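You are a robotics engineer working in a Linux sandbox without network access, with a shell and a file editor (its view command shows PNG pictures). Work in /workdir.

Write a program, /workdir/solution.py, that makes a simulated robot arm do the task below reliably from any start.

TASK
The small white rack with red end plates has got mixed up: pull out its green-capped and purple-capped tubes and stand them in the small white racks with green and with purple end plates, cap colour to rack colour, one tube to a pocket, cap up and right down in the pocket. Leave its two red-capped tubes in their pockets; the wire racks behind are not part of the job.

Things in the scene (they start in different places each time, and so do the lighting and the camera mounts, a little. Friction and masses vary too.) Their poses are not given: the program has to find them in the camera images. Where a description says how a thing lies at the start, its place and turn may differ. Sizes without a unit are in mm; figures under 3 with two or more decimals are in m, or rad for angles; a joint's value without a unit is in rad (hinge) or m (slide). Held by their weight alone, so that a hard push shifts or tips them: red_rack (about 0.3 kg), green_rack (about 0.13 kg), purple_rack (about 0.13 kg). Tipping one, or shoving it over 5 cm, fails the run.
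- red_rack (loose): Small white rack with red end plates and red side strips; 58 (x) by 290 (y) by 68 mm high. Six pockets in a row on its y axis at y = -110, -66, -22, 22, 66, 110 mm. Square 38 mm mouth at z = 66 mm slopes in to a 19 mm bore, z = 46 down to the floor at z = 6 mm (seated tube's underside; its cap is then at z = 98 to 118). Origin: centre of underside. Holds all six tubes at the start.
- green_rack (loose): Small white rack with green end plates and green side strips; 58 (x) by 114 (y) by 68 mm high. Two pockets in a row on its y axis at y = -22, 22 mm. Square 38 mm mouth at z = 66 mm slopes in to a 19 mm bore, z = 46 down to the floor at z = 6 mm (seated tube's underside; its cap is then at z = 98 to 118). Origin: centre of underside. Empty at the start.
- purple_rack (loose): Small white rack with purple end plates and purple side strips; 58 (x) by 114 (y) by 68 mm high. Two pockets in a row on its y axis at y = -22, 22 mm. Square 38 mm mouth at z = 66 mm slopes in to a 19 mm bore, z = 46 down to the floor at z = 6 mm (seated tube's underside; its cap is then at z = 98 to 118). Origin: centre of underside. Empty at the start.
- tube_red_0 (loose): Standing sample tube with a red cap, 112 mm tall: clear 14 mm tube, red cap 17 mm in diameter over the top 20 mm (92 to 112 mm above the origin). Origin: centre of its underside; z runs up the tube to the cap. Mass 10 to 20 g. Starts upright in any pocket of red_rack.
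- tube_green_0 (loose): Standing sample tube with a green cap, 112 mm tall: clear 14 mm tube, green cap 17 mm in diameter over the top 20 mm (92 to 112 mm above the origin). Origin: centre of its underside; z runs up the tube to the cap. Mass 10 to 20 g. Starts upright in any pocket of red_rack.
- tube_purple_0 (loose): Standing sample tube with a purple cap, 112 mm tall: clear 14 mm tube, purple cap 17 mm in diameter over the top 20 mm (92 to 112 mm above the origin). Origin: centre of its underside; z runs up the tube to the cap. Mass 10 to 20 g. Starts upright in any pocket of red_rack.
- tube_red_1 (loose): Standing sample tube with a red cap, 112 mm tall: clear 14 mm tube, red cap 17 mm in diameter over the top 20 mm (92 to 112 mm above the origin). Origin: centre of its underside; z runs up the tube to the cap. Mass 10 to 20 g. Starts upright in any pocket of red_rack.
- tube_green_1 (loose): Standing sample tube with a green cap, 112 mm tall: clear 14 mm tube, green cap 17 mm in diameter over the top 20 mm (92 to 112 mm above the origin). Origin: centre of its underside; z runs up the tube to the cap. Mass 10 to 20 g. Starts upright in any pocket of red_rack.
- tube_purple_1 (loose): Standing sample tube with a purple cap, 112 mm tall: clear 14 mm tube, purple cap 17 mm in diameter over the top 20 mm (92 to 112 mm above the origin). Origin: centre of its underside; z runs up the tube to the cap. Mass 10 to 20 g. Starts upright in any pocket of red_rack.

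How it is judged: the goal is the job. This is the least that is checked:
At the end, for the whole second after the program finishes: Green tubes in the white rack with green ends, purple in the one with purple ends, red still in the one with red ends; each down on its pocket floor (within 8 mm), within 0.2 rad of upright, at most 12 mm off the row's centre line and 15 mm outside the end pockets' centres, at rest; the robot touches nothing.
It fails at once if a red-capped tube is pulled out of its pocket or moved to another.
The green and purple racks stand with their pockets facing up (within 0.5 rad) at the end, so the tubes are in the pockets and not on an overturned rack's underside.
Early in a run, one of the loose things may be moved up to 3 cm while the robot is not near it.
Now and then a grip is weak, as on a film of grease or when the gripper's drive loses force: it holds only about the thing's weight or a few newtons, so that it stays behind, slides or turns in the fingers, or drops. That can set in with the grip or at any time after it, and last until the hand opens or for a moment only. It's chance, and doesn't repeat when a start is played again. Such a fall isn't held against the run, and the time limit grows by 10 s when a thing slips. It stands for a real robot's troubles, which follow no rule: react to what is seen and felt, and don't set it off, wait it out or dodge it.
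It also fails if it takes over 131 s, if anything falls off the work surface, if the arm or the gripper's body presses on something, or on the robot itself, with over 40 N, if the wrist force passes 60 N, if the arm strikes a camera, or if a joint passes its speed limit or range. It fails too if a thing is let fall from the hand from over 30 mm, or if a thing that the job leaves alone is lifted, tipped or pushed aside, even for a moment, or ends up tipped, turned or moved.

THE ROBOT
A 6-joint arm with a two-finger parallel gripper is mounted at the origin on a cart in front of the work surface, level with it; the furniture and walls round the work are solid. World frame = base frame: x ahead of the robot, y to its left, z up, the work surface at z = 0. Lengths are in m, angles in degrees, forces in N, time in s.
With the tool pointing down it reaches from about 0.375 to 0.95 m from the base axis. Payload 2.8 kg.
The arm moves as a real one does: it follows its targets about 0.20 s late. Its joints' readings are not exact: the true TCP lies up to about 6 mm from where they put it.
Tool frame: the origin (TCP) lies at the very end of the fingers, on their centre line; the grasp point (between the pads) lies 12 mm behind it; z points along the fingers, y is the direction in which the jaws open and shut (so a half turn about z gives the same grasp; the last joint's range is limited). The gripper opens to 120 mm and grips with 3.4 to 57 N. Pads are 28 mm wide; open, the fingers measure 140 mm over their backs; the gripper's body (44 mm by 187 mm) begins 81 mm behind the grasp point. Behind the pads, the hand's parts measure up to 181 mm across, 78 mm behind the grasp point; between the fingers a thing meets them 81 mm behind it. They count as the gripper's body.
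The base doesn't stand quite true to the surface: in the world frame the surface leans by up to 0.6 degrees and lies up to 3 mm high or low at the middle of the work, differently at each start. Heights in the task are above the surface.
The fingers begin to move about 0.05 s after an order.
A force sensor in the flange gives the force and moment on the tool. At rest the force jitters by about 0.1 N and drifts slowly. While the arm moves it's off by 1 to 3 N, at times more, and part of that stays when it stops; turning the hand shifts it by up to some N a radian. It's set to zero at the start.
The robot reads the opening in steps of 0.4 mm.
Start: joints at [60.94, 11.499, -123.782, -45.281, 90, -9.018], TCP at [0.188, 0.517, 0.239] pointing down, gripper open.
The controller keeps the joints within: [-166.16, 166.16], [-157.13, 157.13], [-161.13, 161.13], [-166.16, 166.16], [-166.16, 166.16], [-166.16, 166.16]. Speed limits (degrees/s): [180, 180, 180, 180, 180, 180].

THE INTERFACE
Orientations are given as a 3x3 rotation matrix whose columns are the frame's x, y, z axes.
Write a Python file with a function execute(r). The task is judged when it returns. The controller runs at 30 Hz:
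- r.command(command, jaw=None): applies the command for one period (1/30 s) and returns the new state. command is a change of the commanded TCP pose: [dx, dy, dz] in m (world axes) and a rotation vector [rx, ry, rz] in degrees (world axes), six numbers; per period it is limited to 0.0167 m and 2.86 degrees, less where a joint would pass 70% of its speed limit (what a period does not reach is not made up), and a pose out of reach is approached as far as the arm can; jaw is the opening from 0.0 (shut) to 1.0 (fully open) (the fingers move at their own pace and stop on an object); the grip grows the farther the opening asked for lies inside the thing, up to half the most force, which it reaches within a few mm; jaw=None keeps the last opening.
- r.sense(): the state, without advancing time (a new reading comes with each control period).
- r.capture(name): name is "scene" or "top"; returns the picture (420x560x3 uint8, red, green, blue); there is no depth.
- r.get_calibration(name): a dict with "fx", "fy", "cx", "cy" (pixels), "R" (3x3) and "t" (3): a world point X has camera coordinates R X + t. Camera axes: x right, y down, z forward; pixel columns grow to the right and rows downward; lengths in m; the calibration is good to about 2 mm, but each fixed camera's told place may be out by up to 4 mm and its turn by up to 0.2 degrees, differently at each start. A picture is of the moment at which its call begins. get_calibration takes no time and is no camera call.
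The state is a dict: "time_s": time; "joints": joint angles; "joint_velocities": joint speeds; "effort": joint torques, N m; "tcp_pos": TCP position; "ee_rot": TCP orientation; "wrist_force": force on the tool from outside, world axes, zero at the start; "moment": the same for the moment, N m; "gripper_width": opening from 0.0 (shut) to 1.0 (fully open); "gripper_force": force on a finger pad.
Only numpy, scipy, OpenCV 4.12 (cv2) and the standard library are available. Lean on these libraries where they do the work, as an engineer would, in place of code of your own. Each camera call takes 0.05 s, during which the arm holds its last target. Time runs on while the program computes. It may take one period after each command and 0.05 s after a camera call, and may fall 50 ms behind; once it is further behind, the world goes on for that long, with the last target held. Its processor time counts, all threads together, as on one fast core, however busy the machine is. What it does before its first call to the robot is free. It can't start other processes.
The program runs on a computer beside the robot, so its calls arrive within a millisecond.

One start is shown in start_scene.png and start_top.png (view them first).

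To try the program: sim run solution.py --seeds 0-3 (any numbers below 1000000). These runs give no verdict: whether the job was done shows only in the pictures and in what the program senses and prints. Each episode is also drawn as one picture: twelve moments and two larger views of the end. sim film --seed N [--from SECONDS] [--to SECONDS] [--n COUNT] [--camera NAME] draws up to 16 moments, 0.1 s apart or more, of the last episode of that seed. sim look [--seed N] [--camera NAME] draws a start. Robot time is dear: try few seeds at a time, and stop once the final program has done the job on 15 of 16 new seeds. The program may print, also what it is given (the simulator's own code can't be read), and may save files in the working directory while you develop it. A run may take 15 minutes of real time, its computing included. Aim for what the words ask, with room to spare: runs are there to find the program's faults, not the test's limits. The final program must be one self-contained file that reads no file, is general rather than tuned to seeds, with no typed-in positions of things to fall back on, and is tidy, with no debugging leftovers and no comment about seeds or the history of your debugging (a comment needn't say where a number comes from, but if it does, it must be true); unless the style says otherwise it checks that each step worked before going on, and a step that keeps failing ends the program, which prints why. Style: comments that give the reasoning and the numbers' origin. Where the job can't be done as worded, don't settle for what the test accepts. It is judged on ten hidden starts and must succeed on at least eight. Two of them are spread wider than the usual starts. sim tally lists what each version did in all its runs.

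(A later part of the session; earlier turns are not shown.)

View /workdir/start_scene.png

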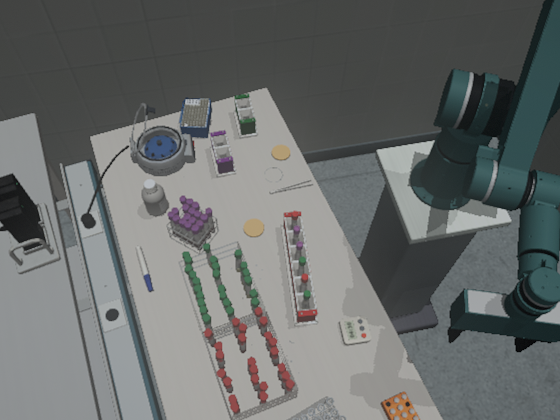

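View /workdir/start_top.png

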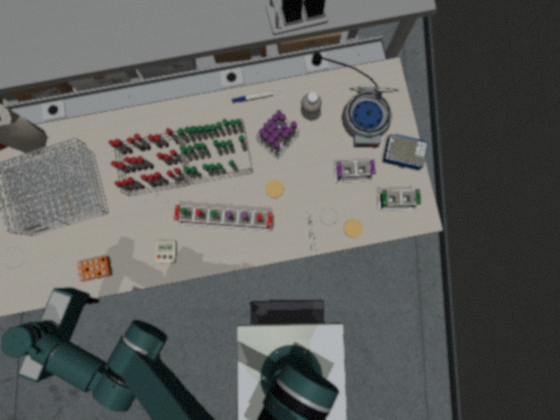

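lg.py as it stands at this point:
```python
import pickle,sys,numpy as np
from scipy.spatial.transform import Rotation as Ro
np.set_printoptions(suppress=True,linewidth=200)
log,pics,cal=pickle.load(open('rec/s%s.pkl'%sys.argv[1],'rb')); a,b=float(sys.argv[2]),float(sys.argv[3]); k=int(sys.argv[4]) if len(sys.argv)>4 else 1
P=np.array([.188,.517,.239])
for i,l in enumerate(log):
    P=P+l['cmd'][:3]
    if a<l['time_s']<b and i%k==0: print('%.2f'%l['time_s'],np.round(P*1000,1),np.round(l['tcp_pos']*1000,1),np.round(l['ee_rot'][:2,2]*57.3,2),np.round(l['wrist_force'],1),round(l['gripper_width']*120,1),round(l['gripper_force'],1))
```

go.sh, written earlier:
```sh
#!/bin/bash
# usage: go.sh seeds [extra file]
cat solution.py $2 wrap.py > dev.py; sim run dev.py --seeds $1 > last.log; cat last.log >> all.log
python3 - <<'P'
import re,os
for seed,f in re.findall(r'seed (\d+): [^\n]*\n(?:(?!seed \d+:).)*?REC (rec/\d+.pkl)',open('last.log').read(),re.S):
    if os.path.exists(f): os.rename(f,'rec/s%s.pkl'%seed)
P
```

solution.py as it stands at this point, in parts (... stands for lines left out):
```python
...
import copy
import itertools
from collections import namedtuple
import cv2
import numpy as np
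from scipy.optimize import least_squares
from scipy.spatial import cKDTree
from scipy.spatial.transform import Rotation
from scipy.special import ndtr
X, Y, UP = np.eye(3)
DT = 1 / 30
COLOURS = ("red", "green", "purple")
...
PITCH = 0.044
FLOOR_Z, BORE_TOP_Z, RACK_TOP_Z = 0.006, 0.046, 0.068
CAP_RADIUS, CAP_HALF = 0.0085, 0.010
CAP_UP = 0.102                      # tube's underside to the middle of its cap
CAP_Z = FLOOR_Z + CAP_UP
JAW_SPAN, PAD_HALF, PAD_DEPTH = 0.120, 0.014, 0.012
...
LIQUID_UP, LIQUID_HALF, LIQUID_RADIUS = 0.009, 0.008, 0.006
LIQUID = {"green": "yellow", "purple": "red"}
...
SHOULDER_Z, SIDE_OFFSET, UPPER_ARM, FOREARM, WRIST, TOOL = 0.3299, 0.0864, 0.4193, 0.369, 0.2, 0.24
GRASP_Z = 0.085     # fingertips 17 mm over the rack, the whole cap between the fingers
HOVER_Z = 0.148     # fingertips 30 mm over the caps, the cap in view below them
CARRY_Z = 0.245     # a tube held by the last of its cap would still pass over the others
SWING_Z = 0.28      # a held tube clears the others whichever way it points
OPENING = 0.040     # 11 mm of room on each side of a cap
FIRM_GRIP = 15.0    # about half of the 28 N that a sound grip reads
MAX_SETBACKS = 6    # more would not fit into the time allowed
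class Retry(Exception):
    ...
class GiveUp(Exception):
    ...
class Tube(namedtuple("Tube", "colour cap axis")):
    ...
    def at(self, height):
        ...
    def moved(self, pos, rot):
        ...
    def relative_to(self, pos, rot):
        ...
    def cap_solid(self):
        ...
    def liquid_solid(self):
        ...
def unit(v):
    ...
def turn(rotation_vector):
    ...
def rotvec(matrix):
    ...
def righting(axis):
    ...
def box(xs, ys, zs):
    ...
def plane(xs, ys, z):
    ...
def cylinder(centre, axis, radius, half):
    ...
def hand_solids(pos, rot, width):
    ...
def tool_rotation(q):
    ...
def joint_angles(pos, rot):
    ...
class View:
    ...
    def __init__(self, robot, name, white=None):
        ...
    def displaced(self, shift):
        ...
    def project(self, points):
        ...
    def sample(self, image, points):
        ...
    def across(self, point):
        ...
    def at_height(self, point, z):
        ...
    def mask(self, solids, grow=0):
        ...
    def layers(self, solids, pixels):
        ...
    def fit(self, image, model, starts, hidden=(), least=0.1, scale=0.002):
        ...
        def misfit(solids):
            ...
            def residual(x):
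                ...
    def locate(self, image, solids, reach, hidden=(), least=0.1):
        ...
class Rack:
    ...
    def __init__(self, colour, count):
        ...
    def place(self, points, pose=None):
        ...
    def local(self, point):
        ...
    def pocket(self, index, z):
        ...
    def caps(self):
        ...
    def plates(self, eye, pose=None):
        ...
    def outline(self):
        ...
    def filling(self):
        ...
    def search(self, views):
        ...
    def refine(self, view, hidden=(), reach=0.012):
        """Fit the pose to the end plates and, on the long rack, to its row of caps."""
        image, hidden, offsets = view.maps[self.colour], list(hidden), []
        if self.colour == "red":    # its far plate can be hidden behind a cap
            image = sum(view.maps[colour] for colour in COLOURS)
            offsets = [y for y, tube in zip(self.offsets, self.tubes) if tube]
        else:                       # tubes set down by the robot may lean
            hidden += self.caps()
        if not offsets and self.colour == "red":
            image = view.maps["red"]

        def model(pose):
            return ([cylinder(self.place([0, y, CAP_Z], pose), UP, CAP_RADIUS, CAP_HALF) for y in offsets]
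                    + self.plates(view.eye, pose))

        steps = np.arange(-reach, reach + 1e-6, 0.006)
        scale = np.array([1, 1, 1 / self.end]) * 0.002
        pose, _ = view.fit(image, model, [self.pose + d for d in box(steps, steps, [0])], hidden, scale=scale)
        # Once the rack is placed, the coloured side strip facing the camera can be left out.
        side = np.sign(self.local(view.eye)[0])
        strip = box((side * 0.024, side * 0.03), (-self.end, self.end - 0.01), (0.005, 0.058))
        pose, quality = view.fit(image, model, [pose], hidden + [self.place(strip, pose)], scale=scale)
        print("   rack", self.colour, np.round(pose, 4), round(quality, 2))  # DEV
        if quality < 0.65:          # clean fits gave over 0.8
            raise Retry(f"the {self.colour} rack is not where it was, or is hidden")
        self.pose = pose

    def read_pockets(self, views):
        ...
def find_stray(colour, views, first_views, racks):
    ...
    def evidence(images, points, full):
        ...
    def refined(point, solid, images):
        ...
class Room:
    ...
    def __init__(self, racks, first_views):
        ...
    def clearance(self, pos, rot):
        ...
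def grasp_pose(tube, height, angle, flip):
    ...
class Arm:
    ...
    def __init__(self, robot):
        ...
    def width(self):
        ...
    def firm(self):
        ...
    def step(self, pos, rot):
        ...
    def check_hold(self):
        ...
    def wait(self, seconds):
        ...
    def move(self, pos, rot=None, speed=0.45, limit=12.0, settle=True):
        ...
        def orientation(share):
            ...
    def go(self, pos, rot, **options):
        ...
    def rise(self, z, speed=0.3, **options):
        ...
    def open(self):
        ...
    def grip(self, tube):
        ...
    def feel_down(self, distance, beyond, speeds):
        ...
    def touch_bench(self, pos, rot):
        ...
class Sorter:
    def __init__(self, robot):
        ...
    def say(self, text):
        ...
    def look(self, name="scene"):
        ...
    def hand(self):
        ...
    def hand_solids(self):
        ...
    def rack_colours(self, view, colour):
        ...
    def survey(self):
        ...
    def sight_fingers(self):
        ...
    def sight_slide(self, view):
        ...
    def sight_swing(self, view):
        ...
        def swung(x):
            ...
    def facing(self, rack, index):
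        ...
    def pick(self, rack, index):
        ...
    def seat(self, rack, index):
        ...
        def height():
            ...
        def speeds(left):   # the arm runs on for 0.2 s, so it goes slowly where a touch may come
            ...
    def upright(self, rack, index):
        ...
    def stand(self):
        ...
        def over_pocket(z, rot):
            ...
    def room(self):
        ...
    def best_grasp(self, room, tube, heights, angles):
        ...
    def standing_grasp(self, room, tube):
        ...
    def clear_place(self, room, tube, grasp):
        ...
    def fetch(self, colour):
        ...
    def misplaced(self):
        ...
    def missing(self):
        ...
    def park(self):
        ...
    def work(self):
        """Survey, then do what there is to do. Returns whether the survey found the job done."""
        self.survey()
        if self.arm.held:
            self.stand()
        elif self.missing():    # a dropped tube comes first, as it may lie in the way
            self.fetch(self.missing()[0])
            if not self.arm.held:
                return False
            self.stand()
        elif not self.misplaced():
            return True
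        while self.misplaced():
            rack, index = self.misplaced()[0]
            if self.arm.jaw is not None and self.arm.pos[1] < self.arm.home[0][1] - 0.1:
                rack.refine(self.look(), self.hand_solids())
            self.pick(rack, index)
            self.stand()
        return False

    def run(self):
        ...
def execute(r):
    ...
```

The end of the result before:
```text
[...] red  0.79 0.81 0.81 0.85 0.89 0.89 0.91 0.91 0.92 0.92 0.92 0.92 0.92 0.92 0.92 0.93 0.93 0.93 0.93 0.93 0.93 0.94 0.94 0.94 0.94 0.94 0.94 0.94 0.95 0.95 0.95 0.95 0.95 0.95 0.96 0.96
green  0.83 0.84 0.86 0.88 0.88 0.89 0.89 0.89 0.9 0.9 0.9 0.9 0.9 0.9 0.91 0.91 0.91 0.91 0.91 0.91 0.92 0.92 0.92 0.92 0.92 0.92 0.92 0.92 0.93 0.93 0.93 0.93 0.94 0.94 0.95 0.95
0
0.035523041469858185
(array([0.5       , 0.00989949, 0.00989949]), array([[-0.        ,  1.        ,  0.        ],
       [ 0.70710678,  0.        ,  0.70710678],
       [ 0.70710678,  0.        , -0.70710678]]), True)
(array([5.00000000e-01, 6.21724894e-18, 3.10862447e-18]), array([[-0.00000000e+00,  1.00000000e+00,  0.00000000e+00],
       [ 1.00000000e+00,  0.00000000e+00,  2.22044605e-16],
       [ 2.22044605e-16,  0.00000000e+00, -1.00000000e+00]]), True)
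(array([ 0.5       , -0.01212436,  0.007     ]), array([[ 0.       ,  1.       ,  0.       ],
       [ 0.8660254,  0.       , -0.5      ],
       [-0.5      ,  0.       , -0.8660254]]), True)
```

```bash
cd /workdir; python3 - <<'E'
s=open('solution.py').read()
s=s.replace("""            if self.arm.jaw is not None and self.arm.pos[1] < self.arm.home[0][1] - 0.1:
                rack.refine(self.look(), self.hand_solids())
""","""            rack.refine(self.look(), self.hand_solids())    # it may have been nudged
""")
s=s.replace("""        if self.colour == "red":    # its far plate can be hidden behind a cap
            image = sum(view.maps[colour] for colour in COLOURS)
            offsets = [y for y, tube in zip(self.offsets, self.tubes) if tube]
        else:                       # tubes set down by the robot may lean
            hidden += self.caps()
        if not offsets and self.colour == "red":
            image = view.maps["red"]
""","""        if self.colour == "red" and any(self.tubes):    # its far plate can be hidden behind a cap
            image = sum(view.maps[colour] for colour in COLOURS)
            offsets = [y for y, tube in zip(self.offsets, self.tubes) if tube]
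        else:                                           # tubes set down by the robot may lean
            hidden += self.caps()
""")
open('solution.py','w').write(s)
E
cat > drop.py <<'E'

_stand, _step = Sorter.stand, Arm.step
T = dict(n=0, k=None)
def stand(self):
    rng = np.random.default_rng(int(abs(self.first['top'].eye[0])*1e7))
    T['n'] += 1
    if T['n'] == rng.integers(1, 4): T['k'] = int(rng.integers(18, 48))
    return _stand(self)
def step(self, pos, rot):
    if T['k'] is not None:
        T['k'] -= 1
        if T['k'] == 0: self.jaw = 0.17; print('TEST DROP at', self.state['tcp_pos'])
        if T['k'] == -8: self.jaw = 0.0; T['k'] = None
    _step(self, pos, rot)
Sorter.stand, Arm.step = stand, step
E
./go.sh 3-4 drop.py; grep -v -E "pockets|search" last.log
```

```text
seed 3: ran (132.17 s, 4.47 s of it while the program computed)
  peaks (forces smoothed over 0.04 s; joint_speed as a share of its limit): {'wrist_N': 22.21, 'joint_speed': 0.42}
  printed:
    REC rec/493363.pkl
       rack red [0.4619 0.1062 0.0281] 0.96
       rack red [0.4656 0.109  0.0283] 0.95
       rack green [ 0.6523 -0.115  -0.3335] 0.93
       rack green [ 0.6568 -0.1133 -0.3367] 0.93
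       rack purple [ 0.5546 -0.3061  0.0154] 0.94
       rack purple [ 0.5588 -0.3035  0.0078] 0.96
      0.0 s: red rack ['purple', 'green', 'red', 'red', 'purple', 'green'], green rack [None, None], purple rack [None, None]
       rack red [0.4656 0.109  0.0282] 0.95
      0.0 s: taking a purple tube from pocket 0 of the red rack
       fingers [ 4.8 -3.3  1.5] 0.86
       cap [-0.1  1.3 -0.8] 0.92
       fingers [ 4.  -3.6  1.9] 0.92
       slide -0.0 0.92
       fingers [ 5.2 -4.8  3. ] 0.94
       slide -0.5 0.94
       rack purple [ 0.5587 -0.3033  0.0089] 0.96
       fingers [ 6.  -5.2  3.3] 0.91
       slide -0.7 0.92
       swing [-0.017 -0.013] 0.81
       felt 1.0 [-3.   1.   8.2]
       rack red [0.4657 0.1091 0.0285] 0.94
     16.5 s: taking a green tube from pocket 1 of the red rack
       fingers [ 4.8 -2.8  2. ] 0.92
       cap [-0.5  0.5 -0.2] 0.93
       fingers [ 4.  -3.   2.2] 0.91
       slide 2.4 0.99
    TEST DROP at [ 0.64530351 -0.07926426  0.24349952]
       fingers [ 5.1 -3.9  3. ] 0.92
       slide 47.0 0.0
       rack green [ 0.6369 -0.1125 -0.3385] 0.93
     25.9 s: the tube slipped out of the fingers
       rack red [0.4618 0.1062 0.0273] 0.96
       rack red [0.4656 0.1091 0.0281] 0.95
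       rack green [ 0.6327 -0.1144 -0.3422] 0.92
       rack green [ 0.6368 -0.1126 -0.3398] 0.93
       rack purple [ 0.5547 -0.3062  0.0168] 0.94
       rack purple [ 0.5588 -0.3035  0.0073] 0.96
     29.1 s: red rack [None, None, 'red', 'red', 'purple', 'green'], green rack [None, None], purple rack [None, 'purple']
       stray cap [ 0.703  -0.203   0.0085] 2.0
       stray axis [ 0.16 -0.99  0.  ] 3.4
          [-0.6 -0.6  0.4] 0.93
          [ 0.9 -0.1  0.3] 0.87
          [-0.8 -2.8  2. ] 0.78
          [ 0.5 -6.1  0.8] 0.9
     29.1 s: a green tube lies at [ 0.703 -0.204  0.009], pointing [ 0.17 -0.99  0.  ]
       grasp (0.075, np.float64(1.8325957145940461), 1) Tube(colour='green', cap=array([ 0.545 , -0.104 ,  0.0085]), axis=array([0., 1., 0.]))
       fingers [ 6.6 -3.8  3. ] 0.92
       felt -1.7 [-9.7  4.6 13.3]
     39.5 s: laying it down where the hand has room
       felt -2.1 [-7.3  0.4 13.8]
       rack red [0.4619 0.1062 0.0278] 0.96
       rack red [0.4656 0.1091 0.0281] 0.95
       rack green [ 0.6327 -0.1144 -0.3406] 0.92
       rack green [ 0.6368 -0.1126 -0.3393] 0.92
       rack purple [ 0.5547 -0.3062  0.0176] 0.94
       rack purple [ 0.5588 -0.3035  0.0079] 0.96
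     53.4 s: red rack [None, None, 'red', 'red', 'purple', 'green'], green rack [None, None], purple rack [None, 'purple']
       stray cap [ 0.547  -0.101   0.0085] 2.0
       stray axis [0. 1. 0.] 3.16
          [-0.9  1.7 -1.1] 0.94
          [ 0.1  1.8 -0.2] 0.86
          [-0.3  3.5 -2.7] 0.97
          [ 0.6  6.9 -1.1] 0.92
     53.4 s: a green tube lies at [ 0.546 -0.099  0.008], pointing [-0.01  1.   -0.  ]
       grasp (0.056, np.float64(1.5707963267948966), 1) Tube(colour='green', cap=array([ 0.545 , -0.104 ,  0.0085]), axis=array([0., 1., 0.]))
       fingers [ 6.6 -3.4  2.7] 0.86
       felt -2.0 [-12.    3.5  18.5]
     64.8 s: laying it down where the hand has room
       felt -2.2 [-10.7   4.4  18.4]
       rack red [0.4618 0.1062 0.0279] 0.96
       rack red [0.4656 0.1091 0.0281] 0.95
       rack green [ 0.6326 -0.1144 -0.3434] 0.92
       rack green [ 0.6368 -0.1126 -0.3393] 0.93
       rack purple [ 0.5547 -0.3061  0.0161] 0.94
       rack purple [ 0.5588 -0.3034  0.0077] 0.96
     75.3 s: red rack [None, None, 'red', 'red', 'purple', 'green'], green rack [None, None], purple rack [None, 'purple']
       stray cap [ 0.547  -0.104   0.0085] 2.0
       stray axis [0. 1. 0.] 3.18
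          [-0.4  0.3 -0.2] 0.93
          [0.9 0.4 0.1] 0.85
          [-0.2  2.7 -2. ] 0.96
          [ 1.1  5.5 -0.8] 0.92
     75.3 s: a green tube lies at [ 0.547 -0.103  0.009], pointing [-0.  1. -0.]
       grasp (0.102, np.float64(0.9075712110370514), 1) None
       fingers [ 15.6 -32.   22.9] 0.0
       felt -1.8 [-4.9  5.1  9.8]
       fingers [ 5.1 -4.7  3.9] 0.85
       slide -5.2 0.98
       rack green [ 0.6362 -0.1124 -0.3602] 0.92
       fingers [ 5.7 -4.7  3.9] 0.85
       slide 0.4 0.99
       swing [-0.028 -0.013] 0.87
       felt -1.2 [-2.6 -0.1  8.8]
       rack red [0.4656 0.1091 0.028 ] 0.95
     95.3 s: taking a purple tube from pocket 4 of the red rack
       fingers [ 4.  -0.9  2.1] 0.89
       cap [-0.5 -0.3  0.2] 0.92
       fingers [ 3.3 -1.   2.3] 0.93
       slide 4.7 0.99
       fingers [ 5.4 -3.4  4.8] 0.93
       slide -0.1 0.95
       rack purple [ 0.5585 -0.3034  0.0052] 0.96
       fingers [ 6.1 -3.6  5. ] 0.91
       slide -0.3 0.92
       swing [-0.035 -0.001] 0.79
       felt 1.3 [-2.1  1.1  7.6]
       rack red [0.4656 0.1091 0.0281] 0.95
    113.0 s: taking a green tube from pocket 5 of the red rack
       fingers [4.2 0.7 3.1] 0.86
       cap [-0.5 -1.4  0.8] 0.96
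       fingers [ 3.  -0.2  3.8] 0.9
       slide 0.5 0.99
       fingers [ 5.7 -1.6  5.1] 0.91
       slide -1.0 0.95
       rack green [ 0.6369 -0.1126 -0.3421] 0.92
       fingers [ 6.3 -2.1  5.5] 0.85
       slide -1.7 0.93
       swing [ 0.008 -0.014] 0.98
       felt 2.1 [-2.3 -0.8  9.5]
       rack red [0.4618 0.1062 0.0273] 0.96
       rack red [0.4656 0.1092 0.0277] 0.95
       rack green [ 0.6322 -0.1143 -0.3361] 0.92
       rack green [ 0.6368 -0.1128 -0.3401] 0.93
       rack purple [ 0.5547 -0.3048  0.0266] 0.94
       rack purple [ 0.5587 -0.3026  0.0085] 0.96
    130.3 s: red rack [None, None, 'red', 'red', None, None], green rack ['green', 'green'], purple rack ['purple', 'purple']
    130.3 s: all four tubes stand in the racks of their colour
seed 4: ran (34.55 s, 3.63 s of it while the program computed)
  peaks (forces smoothed over 0.04 s; joint_speed as a share of its limit): {'wrist_N': 28.26, 'joint_speed': 0.43}
  printed:
    REC rec/479083.pkl
       rack red [ 0.4836  0.2389 -0.1566] 0.94
       rack red [ 0.4855  0.2347 -0.1471] 0.92
       rack green [ 0.6045 -0.1627 -0.3305] 0.89
       rack green [ 0.6091 -0.1684 -0.317 ] 0.9
       rack purple [ 0.5172 -0.3614 -0.0239] 0.93
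       rack purple [ 0.5231 -0.3703 -0.022 ] 0.92
      0.0 s: red rack ['green', 'purple', 'purple', 'red', 'red', 'green'], green rack [None, None], purple rack [None, None]
       rack red [ 0.4855  0.2347 -0.1471] 0.92
      0.0 s: taking a green tube from pocket 0 of the red rack
       fingers [ 0.8 -2.8  1.5] 0.93
       cap [ 0.5 -0.8  0.3] 0.91
       fingers [ 0.2 -3.1  1.8] 0.8
       slide 4.5 0.98
    TEST DROP at [ 0.61551683 -0.14357461  0.24424838]
       fingers [ 2.7 -4.9  3.4] 0.8
       slide -7.2 0.93
       rack green [ 0.6004 -0.1526 -0.3152] 0.91
     11.0 s: the tube slipped out of the fingers
       rack red [ 0.4834  0.2389 -0.1587] 0.94
       rack red [ 0.4854  0.2346 -0.1474] 0.92
       rack green [ 0.5963 -0.1467 -0.3326] 0.87
       rack green [ 0.6008 -0.1526 -0.3135] 0.9
       rack purple [ 0.5171 -0.3613 -0.0237] 0.93
       rack purple [ 0.5231 -0.3703 -0.0222] 0.92
     14.2 s: red rack [None, 'purple', 'purple', 'red', 'red', 'green'], green rack [None, None], purple rack [None, None]
       stray cap [ 0.448  -0.155   0.0085] 2.0
       stray axis [-0.91 -0.41  0.  ] 2.48
          [ 1.   0.5 -0.5] 0.9
          [ 2.2  1.5 -0. ] 0.86
          [ 3.3 -0.1 -0.3] 0.65
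          [ 1.5 -3.2  0.6] 0.88
     14.2 s: a green tube lies at [ 0.449 -0.154  0.009], pointing [-0.92 -0.38  0.01]
       grasp (0.056, np.float64(1.5707963267948966), 1) Tube(colour='green', cap=array([ 0.495 , -0.146 ,  0.0085]), axis=array([-0., -1., -0.]))
       fingers [ 1.1 -4.   3. ] 0.93
       felt 4.6 [-11.7   3.   22.3]
     22.5 s: the hand met something on its way
       rack red [ 0.4835  0.2389 -0.1582] 0.94
       rack red [ 0.4854  0.2346 -0.1474] 0.92
       rack green [ 0.5963 -0.1468 -0.332 ] 0.87
       rack green [ 0.6008 -0.1526 -0.3134] 0.9
       rack purple [ 0.5172 -0.3614 -0.0233] 0.93
       rack purple [ 0.5232 -0.3703 -0.0234] 0.92
     29.2 s: red rack [None, 'purple', 'purple', 'red', 'red', 'green'], green rack [None, None], purple rack [None, None]
     29.2 s: there is no room to hold the tube upright over its pocket
       rack red [ 0.4835  0.239  -0.1583] 0.94
       rack red [ 0.4854  0.2346 -0.1474] 0.92
       rack green [ 0.5962 -0.1467 -0.3315] 0.86
       rack green [ 0.6008 -0.1526 -0.314 ] 0.9
       rack purple [ 0.5171 -0.3614 -0.0242] 0.93
       rack purple [ 0.5232 -0.3703 -0.0234] 0.92
     30.5 s: red rack [None, 'purple', 'purple', 'red', 'red', 'green'], green rack [None, None], purple rack [None, None]
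     30.5 s: there is no room to hold the tube upright over its pocket
       rack red [ 0.4834  0.2389 -0.1586] 0.94
       rack red [ 0.4854  0.2346 -0.1473] 0.92
       rack green [ 0.5963 -0.1468 -0.3314] 0.87
       rack green [ 0.6008 -0.1526 -0.3136] 0.9
       rack purple [ 0.5172 -0.3614 -0.0226] 0.93
       rack purple [ 0.5232 -0.3703 -0.0233] 0.92
     31.6 s: red rack [None, 'purple', 'purple', 'red', 'red', 'green'], green rack [None, None], purple rack [None, None]
     31.6 s: there is no room to hold the tube upright over its pocket
       rack red [ 0.4834  0.239  -0.1587] 0.94
       rack red [ 0.4854  0.2346 -0.1474] 0.92
       rack green [ 0.5961 -0.1466 -0.3294] 0.87
       rack green [ 0.6008 -0.1526 -0.3136] 0.9
       rack purple [ 0.5173 -0.3614 -0.0238] 0.93
       rack purple [ 0.5232 -0.3703 -0.0233] 0.92
     32.7 s: red rack [None, 'purple', 'purple', 'red', 'red', 'green'], green rack [None, None], purple rack [None, None]
     32.7 s: there is no room to hold the tube upright over its pocket
    stopped: too many setbacks, the last: there is no room to hold the tube upright over its pocket
seed 3 drawn, picture: /workdir/pics/film_27_3.png
seed 4 drawn, picture: /workdir/pics/film_27_4.png
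2 run
```

View /workdir/pics/film_27_3.png

```bash
cd /workdir; python3 lg.py 4 20 23 1; echo; python3 lg.py 3 84 84.1;  python3 lg.py 3 13.3 15.2
```

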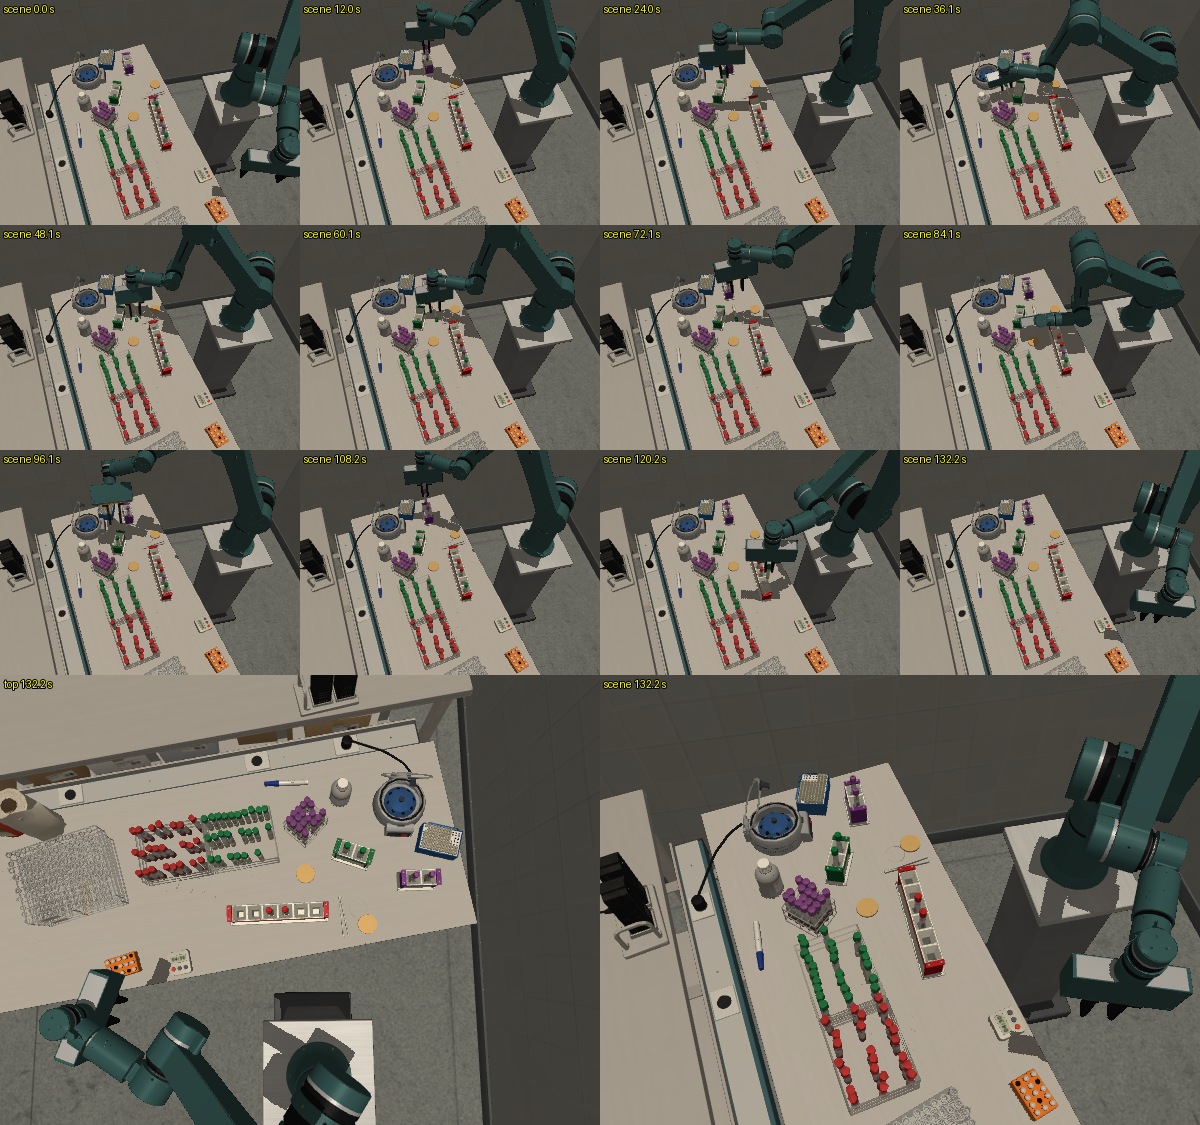

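```text
20.02 [ 474.9 -112.5   12.6] [ 490.1 -132.6   10.9] [-0.36 -0.18] [0.1 2.9 0.2] 40.0 0.0
20.06 [ 474.9 -112.5   12.6] [ 490.2 -132.5   10.9] [-0.34 -0.15] [0.  2.4 0.2] 40.0 0.0
20.09 [ 474.9 -112.5   12.6] [ 490.2 -132.5   10.8] [-0.33 -0.15] [-0.3  2.4  0.4] 40.0 0.0
20.12 [ 474.9 -112.5   12.6] [ 490.3 -132.5   10.8] [-0.33 -0.14] [-0.3  2.8  0.1] 40.0 0.0
20.16 [ 474.9 -112.5   12.6] [ 490.3 -132.5   10.8] [-0.33 -0.14] [-0.1  2.7  0.7] 40.0 0.0
20.19 [ 474.9 -112.5   12.1] [ 490.3 -132.5   10.8] [-0.33 -0.14] [-0.3  2.8  0.4] 40.0 0.0
20.23 [ 474.9 -112.5   11.6] [ 490.3 -132.5   10.7] [-0.33 -0.13] [0.2 2.6 0.4] 40.0 0.0
20.26 [ 474.9 -112.5   11.2] [ 490.3 -132.5   10.7] [-0.32 -0.13] [-0.1  2.7  0.6] 40.0 0.0
20.29 [ 474.9 -112.5   10.7] [ 490.4 -132.5   10.7] [-0.31 -0.13] [0.  2.5 0.4] 40.0 0.0
20.32 [ 474.9 -112.5   10.2] [ 490.4 -132.5   10.5] [-0.31 -0.13] [0.4 2.4 0.5] 40.0 0.0
20.36 [ 474.9 -112.5    9.8] [ 490.4 -132.5   10.2] [-0.31 -0.13] [-0.1  2.3  0.6] 40.0 0.0
20.39 [ 474.9 -112.5    9.3] [ 490.3 -132.5    9.8] [-0.32 -0.13] [0.3 2.9 0.5] 40.0 0.0
20.43 [ 474.9 -112.5    8.8] [ 490.3 -132.5    9.4] [-0.32 -0.12] [1.  2.4 0.4] 40.0 0.0
20.46 [ 474.9 -112.5    8.4] [ 490.2 -132.5    8.9] [-0.33 -0.12] [0.8 2.9 1. ] 40.0 0.0
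20.49 [ 474.9 -112.5    7.9] [ 490.3 -132.5    8.5] [-0.33 -0.11] [0.  2.8 0.8] 40.0 0.0
20.52 [ 474.9 -112.5    7.4] [ 490.3 -132.4    8. ] [-0.33 -0.11] [0.2 2.4 0.8] 40.0 0.3
20.56 [ 474.9 -112.5    7. ] [ 490.3 -132.5    7.7] [-0.31 -0.11] [0.1 2.1 2.2] 40.0 0.7
20.59 [ 474.9 -112.5    6.5] [ 490.4 -132.5    7.3] [-0.3  -0.13] [0.4 1.7 0.8] 40.0 0.0
20.62 [ 474.9 -112.5    6. ] [ 490.3 -132.5    6.7] [-0.33 -0.11] [0.1 2.1 0.6] 40.0 0.0
20.66 [ 474.9 -112.5    5.6] [ 490.1 -132.4    6.1] [-0.35 -0.1 ] [-0.1  2.6  0.3] 40.0 0.0
20.69 [ 474.9 -112.5    5.1] [ 490.1 -132.4    5.6] [-0.35 -0.1 ] [0.2 2.5 0.6] 40.0 0.0
20.73 [ 474.9 -112.5    4.6] [ 490.2 -132.4    5.2] [-0.35 -0.1 ] [-0.3  2.   0.6] 40.0 0.0
20.76 [ 474.9 -112.5    4.2] [ 490.2 -132.5    4.8] [-0.34 -0.11] [-0.3  2.1  0.1] 40.0 0.0
20.79 [ 474.9 -112.5    3.7] [ 490.2 -132.4    4.3] [-0.34 -0.1 ] [-0.5  2.1  0.7] 40.0 0.0
20.82 [ 474.9 -112.5    3.2] [ 490.2 -132.4    3.8] [-0.34 -0.1 ] [0.2 1.8 1.3] 40.0 0.0
20.86 [ 474.9 -112.5    2.8] [ 490.2 -132.4    3.4] [-0.34 -0.11] [0.4 2.2 1. ] 40.0 0.0
20.89 [ 474.9 -112.5    2.3] [ 490.2 -132.5    2.9] [-0.34 -0.11] [-0.   2.2  0.6] 40.0 0.0
20.93 [ 474.9 -112.5    1.8] [ 490.3 -132.5    2.5] [-0.34 -0.11] [-0.3  2.2  0.4] 40.0 0.0
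20.96 [ 474.9 -112.5    1.4] [ 490.2 -132.5    2. ] [-0.34 -0.11] [-0.6  2.5  1. ] 40.0 0.0
20.99 [ 474.9 -112.5    0.9] [ 490.3 -132.5    1.6] [-0.34 -0.11] [-0.4  2.7  0.6] 40.0 0.0
21.02 [ 474.9 -112.5    0.4] [ 490.3 -132.5    1.4] [-0.29 -0.13] [-4.4  3.7  7.8] 40.0 3.7
21.06 [ 474.9 -112.5    4.1] [ 490.3 -132.5    1.4] [-0.24 -0.17] [-8.7  5.1 16.6] 40.0 8.1
21.09 [ 474.9 -112.5    4.1] [ 490.3 -132.5    1.4] [-0.19 -0.19] [-11.7   5.9  22.6] 40.0 11.0
21.12 [ 474.9 -112.5    4.1] [ 490.3 -132.5    1.4] [-0.17 -0.19] [-12.4   6.2  23.5] 40.0 11.3
21.16 [ 474.9 -112.5    4.1] [ 490.4 -132.5    1.4] [-0.18 -0.2 ] [-12.2   6.   22.1] 40.0 10.5
21.19 [ 474.9 -112.5    4.1] [ 490.4 -132.5    1.4] [-0.18 -0.2 ] [-12.3   6.2  22.7] 40.0 11.0
21.23 [ 474.9 -112.5    4.1] [ 490.4 -132.5    1.4] [-0.18 -0.19] [-11.8   5.9  22.3] 40.0 10.7
21.26 [ 474.9 -112.5    4.1] [ 490.4 -132.5    1.4] [-0.18 -0.2 ] [-12.1   6.1  22.6] 40.0 10.9
21.29 [ 474.9 -112.5    4.1] [ 490.4 -132.5    1.4] [-0.18 -0.2 ] [-12.4   5.7  22.6] 40.0 10.7
21.32 [ 474.9 -112.5    4.1] [ 490.4 -132.5    1.4] [-0.18 -0.2 ] [-11.9   5.6  22.6] 40.0 10.9
21.36 [ 474.9 -112.5    4.1] [ 490.4 -132.5    1.4] [-0.18 -0.2 ] [-12.2   6.2  22.2] 40.0 10.8
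21.39 [ 474.9 -112.5    4.1] [ 490.2 -132.     1.3] [-0.18 -0.11] [-16.8   9.8  31.5] 38.9 16.3
21.43 [ 474.9 -112.5    4.1] [ 490.6 -131.2    1.3] [-0.1   0.02] [-9.2  9.4 21. ] 34.0 10.4
21.46 [ 474.9 -112.5    4.1] [ 491.8 -131.3    1.4] [0.01 0.06] [-0.9  7.  10.2] 26.5 4.9
21.49 [ 474.9 -112.5    4.1] [ 491.7 -131.7    1.4] [0.02 0.07] [-0.6  6.3  9.8] 17.9 4.7
21.52 [ 474.9 -112.5    4.1] [ 491.5 -131.9    1.4] [-0.02 -0.01] [-2.2  5.6 10.4] 13.5 32.7
21.56 [ 474.9 -112.5    4.1] [ 491.5 -131.8    1.4] [-0.03 -0.03] [-1.4  4.7  8.9] 13.5 31.6
21.59 [ 474.9 -112.5    4.1] [ 491.5 -131.9    1.4] [-0.02  0.01] [-1.6  5.4  9.9] 13.5 31.8
21.62 [ 474.9 -112.5    4.1] [ 491.5 -131.8    1.4] [-0.03 -0.  ] [-1.5  5.6 10.1] 13.5 32.1
21.66 [ 474.9 -112.5    4.1] [ 491.5 -131.8    1.4] [-0.03 -0.02] [-1.7  5.4  9.8] 13.5 31.9
21.69 [ 474.9 -112.5    4.1] [ 491.5 -131.8    1.4] [-0.02  0.  ] [-1.9  5.6 10.7] 13.5 32.1
21.73 [ 474.9 -112.5    4.1] [ 491.5 -131.8    1.4] [-0.02 -0.  ] [-1.7  5.4 10.4] 13.5 32.1
21.76 [ 474.9 -112.5    4.1] [ 491.5 -131.8    1.4] [-0.03 -0.02] [-1.8  5.1 10.3] 13.5 32.0
21.79 [ 474.9 -112.5    4.1] [ 491.5 -131.8    1.4] [-0.02 -0.  ] [-1.5  5.4 10.6] 13.5 32.1
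21.82 [ 474.9 -112.5    4.3] [ 491.5 -131.8    1.4] [-0.02 -0.01] [-1.5  5.3 10.3] 13.5 32.1
21.86 [ 474.9 -112.5    5. ] [ 491.5 -131.8    1.4] [-0.03 -0.01] [-1.5  5.7  9.9] 13.5 32.0
21.89 [ 474.9 -112.5    6.1] [ 491.5 -131.8    1.4] [-0.03 -0.  ] [-1.6  5.5 10.1] 13.5 32.1
21.93 [ 474.9 -112.5    7.6] [ 491.5 -131.8    1.4] [-0.03 -0.01] [-1.8  5.4 10.4] 13.5 32.1
21.96 [ 474.9 -112.5    9.4] [ 491.5 -131.8    1.4] [-0.03 -0.01] [-1.5  5.4 10.2] 13.5 32.0
21.99 [ 474.9 -112.5   11.6] [ 491.5 -131.8    1.4] [-0.04  0.  ] [0.2 4.8 4.9] 13.5 29.8
22.02 [ 474.9 -112.5   14. ] [ 491.  -132.4    1.6] [-0.15 -0.1 ] [0.1 2.9 0.8] 13.5 28.5
22.06 [ 474.9 -112.5   16.5] [ 490.6 -132.2    1.9] [-0.24 -0.01] [ 0.   3.3 -0.8] 13.5 28.5
22.09 [ 474.9 -112.5   19.1] [ 490.9 -132.3    3.1] [-0.27 -0.01] [ 0.1  2.2 -1. ] 13.5 28.5
22.12 [ 474.9 -112.5   14. ] [ 491.8 -132.5    5.3] [-0.2  -0.05] [-0.2  2.2 -1. ] 13.5 28.5
22.16 [ 474.9 -112.5    9.4] [ 492.7 -133.1    7.9] [-0.09 -0.09] [ 1.   2.5 -0.4] 13.5 28.5
22.19 [ 474.9 -112.5    6.1] [ 493.7 -133.6   10.6] [ 0.08 -0.18] [0.6 2.8 0.5] 13.5 28.5
22.23 [ 474.9 -112.5    4.3] [ 494.6 -133.8   12.3] [ 0.25 -0.25] [1.3 2.8 1.7] 13.5 28.5
22.26 [ 474.9 -112.5    4.3] [ 494.4 -133.6   11.9] [ 0.2  -0.21] [2.1 3.4 0.8] 13.5 28.5
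22.29 [ 474.9 -112.5    4.3] [ 493.  -133.4   10.6] [-0.   -0.15] [-0.2  1.7 -1.1] 13.5 28.5
22.32 [ 474.9 -112.5    4.3] [ 492.6 -133.1    9.6] [-0.08 -0.11] [-0.4  2.3  0.1] 13.5 28.5
22.36 [ 474.9 -112.5    4.3] [ 492.6 -132.8    8.4] [-0.13 -0.06] [1.8 2.4 0.3] 13.5 28.5
22.39 [ 474.9 -112.5    4.3] [ 491.4 -132.5    6.8] [-0.25 -0.03] [0.8 2.3 0.6] 13.5 28.5
22.43 [ 474.9 -112.5    4.3] [ 490.6 -132.3    5.5] [-0.34  0.01] [-0.4  2.2 -0.8] 13.5 28.5
22.46 [ 474.9 -112.5    4.3] [ 490.8 -132.1    4.7] [-0.32  0.02] [ 0.1  2.6 -0.3] 13.5 28.5
22.49 [ 474.9 -112.5    4.3] [ 490.8 -132.2    4.4] [-0.3  -0.01] [0.1 2.5 0.8] 13.5 28.5
22.52 [ 474.9 -112.5    4.3] [ 490.5 -132.3    3.9] [-0.32 -0.05] [-0.2  2.1  0.1] 13.5 28.5
22.56 [ 474.9 -112.5    4.3] [ 490.3 -132.3    3.4] [-0.34 -0.04] [ 0.1  2.2 -0.4] 13.5 28.5
22.59 [ 474.9 -112.5    4.4] [ 490.2 -132.2    3.2] [-0.35 -0.04] [ 0.2  2.  -0. ] 13.5 28.5
22.62 [ 474.9 -112.5    4.6] [ 490.2 -132.2    3. ] [-0.34 -0.05] [0.2 2.3 0.2] 13.5 28.5
22.66 [ 474.9 -112.5    4.7] [ 490.2 -132.3    2.9] [-0.35 -0.06] [ 0.1  2.2 -0. ] 13.5 28.5
22.69 [ 474.9 -112.5    5. ] [ 490.1 -132.3    2.8] [-0.35 -0.07] [ 0.3  2.1 -0.2] 13.5 28.5
22.73 [ 474.9 -112.5    5.3] [ 490.1 -132.2    2.7] [-0.35 -0.06] [0.5 2.3 0.1] 13.5 28.5
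22.76 [ 474.9 -112.5    5.6] [ 490.1 -132.2    2.7] [-0.35 -0.07] [-0.2  2.3 -0.1] 13.5 28.5
22.79 [ 474.9 -112.5    6. ] [ 490.1 -132.3    2.8] [-0.35 -0.08] [0.5 2.4 0.2] 13.5 28.5
22.82 [ 474.9 -112.5    6.5] [ 490.1 -132.3    2.8] [-0.35 -0.08] [ 0.2  2.2 -0. ] 13.5 28.5
22.86 [ 474.9 -112.5    7. ] [ 490.1 -132.3    2.7] [-0.36 -0.08] [ 0.2  2.1 -0.2] 13.5 28.5
22.89 [ 474.9 -112.5    7.6] [ 490.1 -132.3    2.7] [-0.36 -0.08] [0.5 1.8 0.2] 13.5 28.5
22.93 [ 474.9 -112.5    8.2] [ 490.1 -132.3    2.8] [-0.35 -0.08] [ 0.5  1.6 -0.1] 13.5 28.5
22.96 [ 474.9 -112.5    8.8] [ 490.1 -132.3    2.8] [-0.35 -0.09] [ 0.8  1.9 -0.2] 13.5 28.5
22.99 [ 474.9 -112.5    9.6] [ 490.1 -132.3    2.7] [-0.36 -0.08] [0.5 2.3 0. ] 13.5 28.5

84.03 [ 531.9 -104.     6.4] [ 540.4 -111.5    4.1] [  0.18 -35.46] [-5.1  1.8  7.3] 40.0 3.6
84.06 [ 531.9 -104.     6.4] [ 540.5 -111.6    4. ] [  0.21 -35.5 ] [-5.6  3.2 10.2] 40.0 5.0
84.09 [ 531.9 -104.     6.4] [ 540.5 -111.6    4. ] [  0.22 -35.51] [-5.9  3.4 10.7] 40.0 5.3
13.32 [ 556.6 -285.3  119.1] [ 550.8 -273.9  125. ] [-0.01  0.1 ] [-0.6  0.4 -0.6] 16.4 28.5
13.36 [ 556.6 -285.3  118.1] [ 550.8 -273.9  124.1] [-0.02  0.1 ] [ 0.1 -0.1 -0.9] 16.4 28.5
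13.39 [ 556.6 -285.3  117.2] [ 550.8 -273.9  123.1] [-0.01  0.1 ] [-0.2 -0.3 -1.2] 16.4 28.5
13.43 [ 556.6 -285.3  116.3] [ 550.8 -273.9  122.2] [-0.01  0.1 ] [-0.8 -0.4  0.1] 16.4 28.5
13.46 [ 556.6 -285.3  115.3] [ 550.8 -273.9  121.3] [-0.01  0.1 ] [-0.3 -0.2 -0.3] 16.4 28.5
13.49 [ 556.6 -285.3  114.4] [ 550.8 -273.9  120.3] [-0.01  0.1 ] [ 0.4  0.1 -0.6] 16.4 28.5
13.53 [ 556.6 -285.3  113.5] [ 550.8 -273.9  119.4] [-0.01  0.1 ] [ 0.1  0.  -1.1] 16.4 28.5
13.56 [ 556.6 -285.3  112.5] [ 550.8 -273.9  118.5] [-0.01  0.1 ] [-0.4  0.1 -1.4] 16.4 28.5
13.59 [ 556.6 -285.3  111.6] [ 550.8 -273.9  117.6] [-0.01  0.1 ] [-0.1 -0.9 -2.2] 16.4 28.5
13.62 [ 556.6 -285.3  109.9] [ 550.8 -273.9  116.6] [-0.02  0.1 ] [ 0.1 -0.4 -0.8] 16.4 28.5
13.66 [ 556.6 -285.3  108.3] [ 550.8 -273.9  115.7] [-0.01  0.1 ] [ 0.1  0.2 -0.1] 16.4 28.5
13.69 [ 556.6 -285.3  106.6] [ 550.8 -273.9  114.7] [-0.01  0.09] [-0.6 -0.4  0. ] 16.4 28.5
13.72 [ 556.6 -285.3  104.9] [ 550.9 -274.   113.7] [0.01 0.08] [-0.8 -0.3 -1.1] 16.4 28.5
13.76 [ 556.6 -285.3  103.3] [ 551.  -274.   112.6] [0.02 0.07] [-1.4 -0.4  0.1] 16.4 28.5
13.79 [ 556.6 -285.3  101.6] [ 551.  -274.1  111.2] [0.02 0.07] [-0.5 -0.6  0.8] 16.4 28.5
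13.82 [ 556.6 -285.3   99.9] [ 551.  -274.   109.7] [0.01 0.08] [ 0.3 -0.9 -0.1] 16.4 28.5
13.86 [ 556.6 -285.3   98.3] [ 550.9 -274.   108.1] [0.   0.09] [-0.4 -0.7 -1.2] 16.4 28.5
13.89 [ 556.6 -285.3   96.6] [ 550.9 -273.9  106.5] [-0.01  0.1 ] [-0.9 -0.5 -0.6] 16.4 28.5
13.93 [ 556.6 -285.3   94.9] [ 550.8 -273.9  104.8] [-0.02  0.1 ] [-0.   0.2 -0.4] 16.4 28.5
13.96 [ 556.6 -285.3   93.3] [ 550.8 -273.9  103.2] [-0.02  0.1 ] [-0.4 -0.4  0.1] 16.4 28.5
13.99 [ 556.6 -285.3   91.6] [ 550.8 -273.9  101.6] [-0.02  0.1 ] [-0.4 -0.2 -0.4] 16.4 28.5
14.03 [ 556.6 -285.3   89.9] [ 550.8 -273.9   99.9] [-0.02  0.1 ] [-1.4  0.2 -0.5] 16.4 28.5
14.06 [ 556.6 -285.3   88.3] [ 550.8 -273.9   98.3] [-0.02  0.1 ] [-1.8  0.  -0.3] 16.4 28.5
14.09 [ 556.5 -285.3   86.6] [ 550.8 -273.9   96.6] [-0.02  0.1 ] [-1.  -0.1 -1.1] 16.4 28.5
14.12 [ 556.5 -285.3   84.9] [ 550.8 -273.9   95. ] [-0.02  0.1 ] [-1.   0.2 -0.8] 16.4 28.5
14.16 [ 556.5 -285.3   83.3] [ 550.8 -273.9   93.3] [-0.02  0.1 ] [-0.8  0.6 -0.2] 16.4 28.5
14.19 [ 556.5 -285.3   82.9] [ 550.8 -273.9   91.6] [-0.02  0.1 ] [ 0.2 -0.6 -0.4] 16.4 28.5
14.22 [ 556.5 -285.3   82.5] [ 550.8 -273.9   90. ] [-0.02  0.1 ] [-0.1 -0.8 -0.6] 16.4 28.5
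14.26 [ 556.5 -285.3   82.1] [ 550.7 -273.9   88.3] [-0.03  0.11] [-0.6 -0.3 -1.7] 16.4 28.5
14.29 [ 556.5 -285.3   81.7] [ 550.6 -273.8   86.8] [-0.06  0.12] [ 0.4  0.1 -1.3] 16.4 28.5
14.32 [ 556.5 -285.3   81.3] [ 550.5 -273.7   85.5] [-0.07  0.13] [-0.4 -0.2 -0.9] 16.4 28.5
14.36 [ 556.5 -285.3   80.9] [ 550.5 -273.7   84.6] [-0.07  0.13] [-0.2 -0.4 -0.8] 16.4 28.5
14.39 [ 556.5 -285.3   80.5] [ 550.6 -273.8   84. ] [-0.05  0.12] [-0.3 -1.  -0.5] 16.4 28.5
14.43 [ 556.5 -285.3   80.1] [ 550.7 -273.8   83.4] [-0.03  0.11] [ 0.3 -0.9 -0.5] 16.4 28.5
14.46 [ 556.5 -285.3   79.7] [ 550.7 -273.8   82.9] [-0.03  0.11] [-0.4 -0.2 -0.7] 16.4 28.5
14.49 [ 556.5 -285.3   79.3] [ 550.7 -273.8   82.4] [-0.02  0.1 ] [-0.5  0.5 -0.9] 16.4 28.5
14.53 [ 556.5 -285.3   78.9] [ 550.7 -273.8   82. ] [-0.02  0.1 ] [-0.6  0.4 -0.9] 16.4 28.5
14.56 [ 556.5 -285.3   78.5] [ 550.7 -273.9   81.6] [-0.01  0.09] [-0.9 -0.2 -1.2] 16.4 28.5
14.59 [ 556.5 -285.3   78.1] [ 550.8 -273.9   81.2] [-0.01  0.09] [-1.2  0.1 -0.5] 16.4 28.5
14.62 [ 556.5 -285.3   77.7] [ 550.8 -273.9   80.8] [0.01 0.08] [-1.9  0.6  2.5] 16.4 28.5
14.66 [ 556.5 -285.3   77.3] [ 551.1 -274.2   80.8] [0.06 0.04] [-1.5  0.1  0.6] 16.4 28.5
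14.69 [ 556.4 -285.3   76.9] [ 551.3 -274.5   80.8] [ 0.1  -0.02] [-2.3  0.9  4.2] 16.4 28.5
14.72 [ 556.4 -285.3   79.9] [ 551.5 -274.6   80.7] [ 0.14 -0.06] [-3.   1.   6.2] 16.4 28.5
14.76 [ 556.4 -285.3   79.9] [ 551.7 -274.9   80.7] [ 0.18 -0.11] [-3.2  1.   7.9] 16.4 28.5
14.79 [ 556.4 -285.3   79.9] [ 551.8 -275.    80.7] [ 0.2  -0.12] [-3.1  0.7  8. ] 16.4 28.5
14.82 [ 556.4 -285.3   79.9] [ 551.7 -274.9   80.7] [ 0.19 -0.11] [-2.8  0.7  7.5] 16.4 28.5
14.86 [ 556.4 -285.3   79.9] [ 551.8 -274.9   80.7] [ 0.19 -0.12] [-2.6  0.2  8. ] 16.4 28.5
14.89 [ 556.4 -285.3   79.9] [ 551.8 -274.9   80.7] [ 0.19 -0.11] [-3.   0.9  7.8] 16.4 28.5
14.93 [ 556.4 -285.3   79.9] [ 551.7 -274.9   80.7] [ 0.19 -0.11] [-3.   0.4  7.7] 16.4 28.5
14.96 [ 556.4 -285.3   79.9] [ 551.7 -274.9   80.7] [ 0.19 -0.12] [-2.9  0.8  7.7] 16.4 28.5
14.99 [ 556.4 -285.3   79.9] [ 551.8 -274.9   80.7] [ 0.19 -0.11] [-2.9  0.6  7.7] 16.4 28.5
15.03 [ 556.4 -285.3   79.9] [ 551.8 -274.9   80.7] [ 0.19 -0.12] [-3.3  0.5  7.5] 16.4 28.5
15.06 [ 556.4 -285.3   79.9] [ 551.8 -274.7   80.6] [ 0.2  -0.05] [-0.5 -1.2  1.4] 17.6 0.0
15.09 [ 556.4 -285.3   79.9] [ 551.1 -274.2   79.6] [0.08 0.01] [-0.4 -1.2 -0.7] 22.8 0.0
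15.12 [ 556.4 -285.3   79.9] [ 550.4 -273.6   78.8] [-0.02  0.11] [-0.3 -0.1 -1.6] 29.9 0.0
15.16 [ 556.4 -285.3   79.9] [ 550.6 -273.8   79.1] [0.03 0.08] [ 0.3  0.2 -0.4] 35.1 0.0
15.19 [ 556.4 -285.3   79.9] [ 551.1 -274.2   79.8] [0.11 0.01] [ 0.5 -0.4  0.3] 37.4 0.0
```

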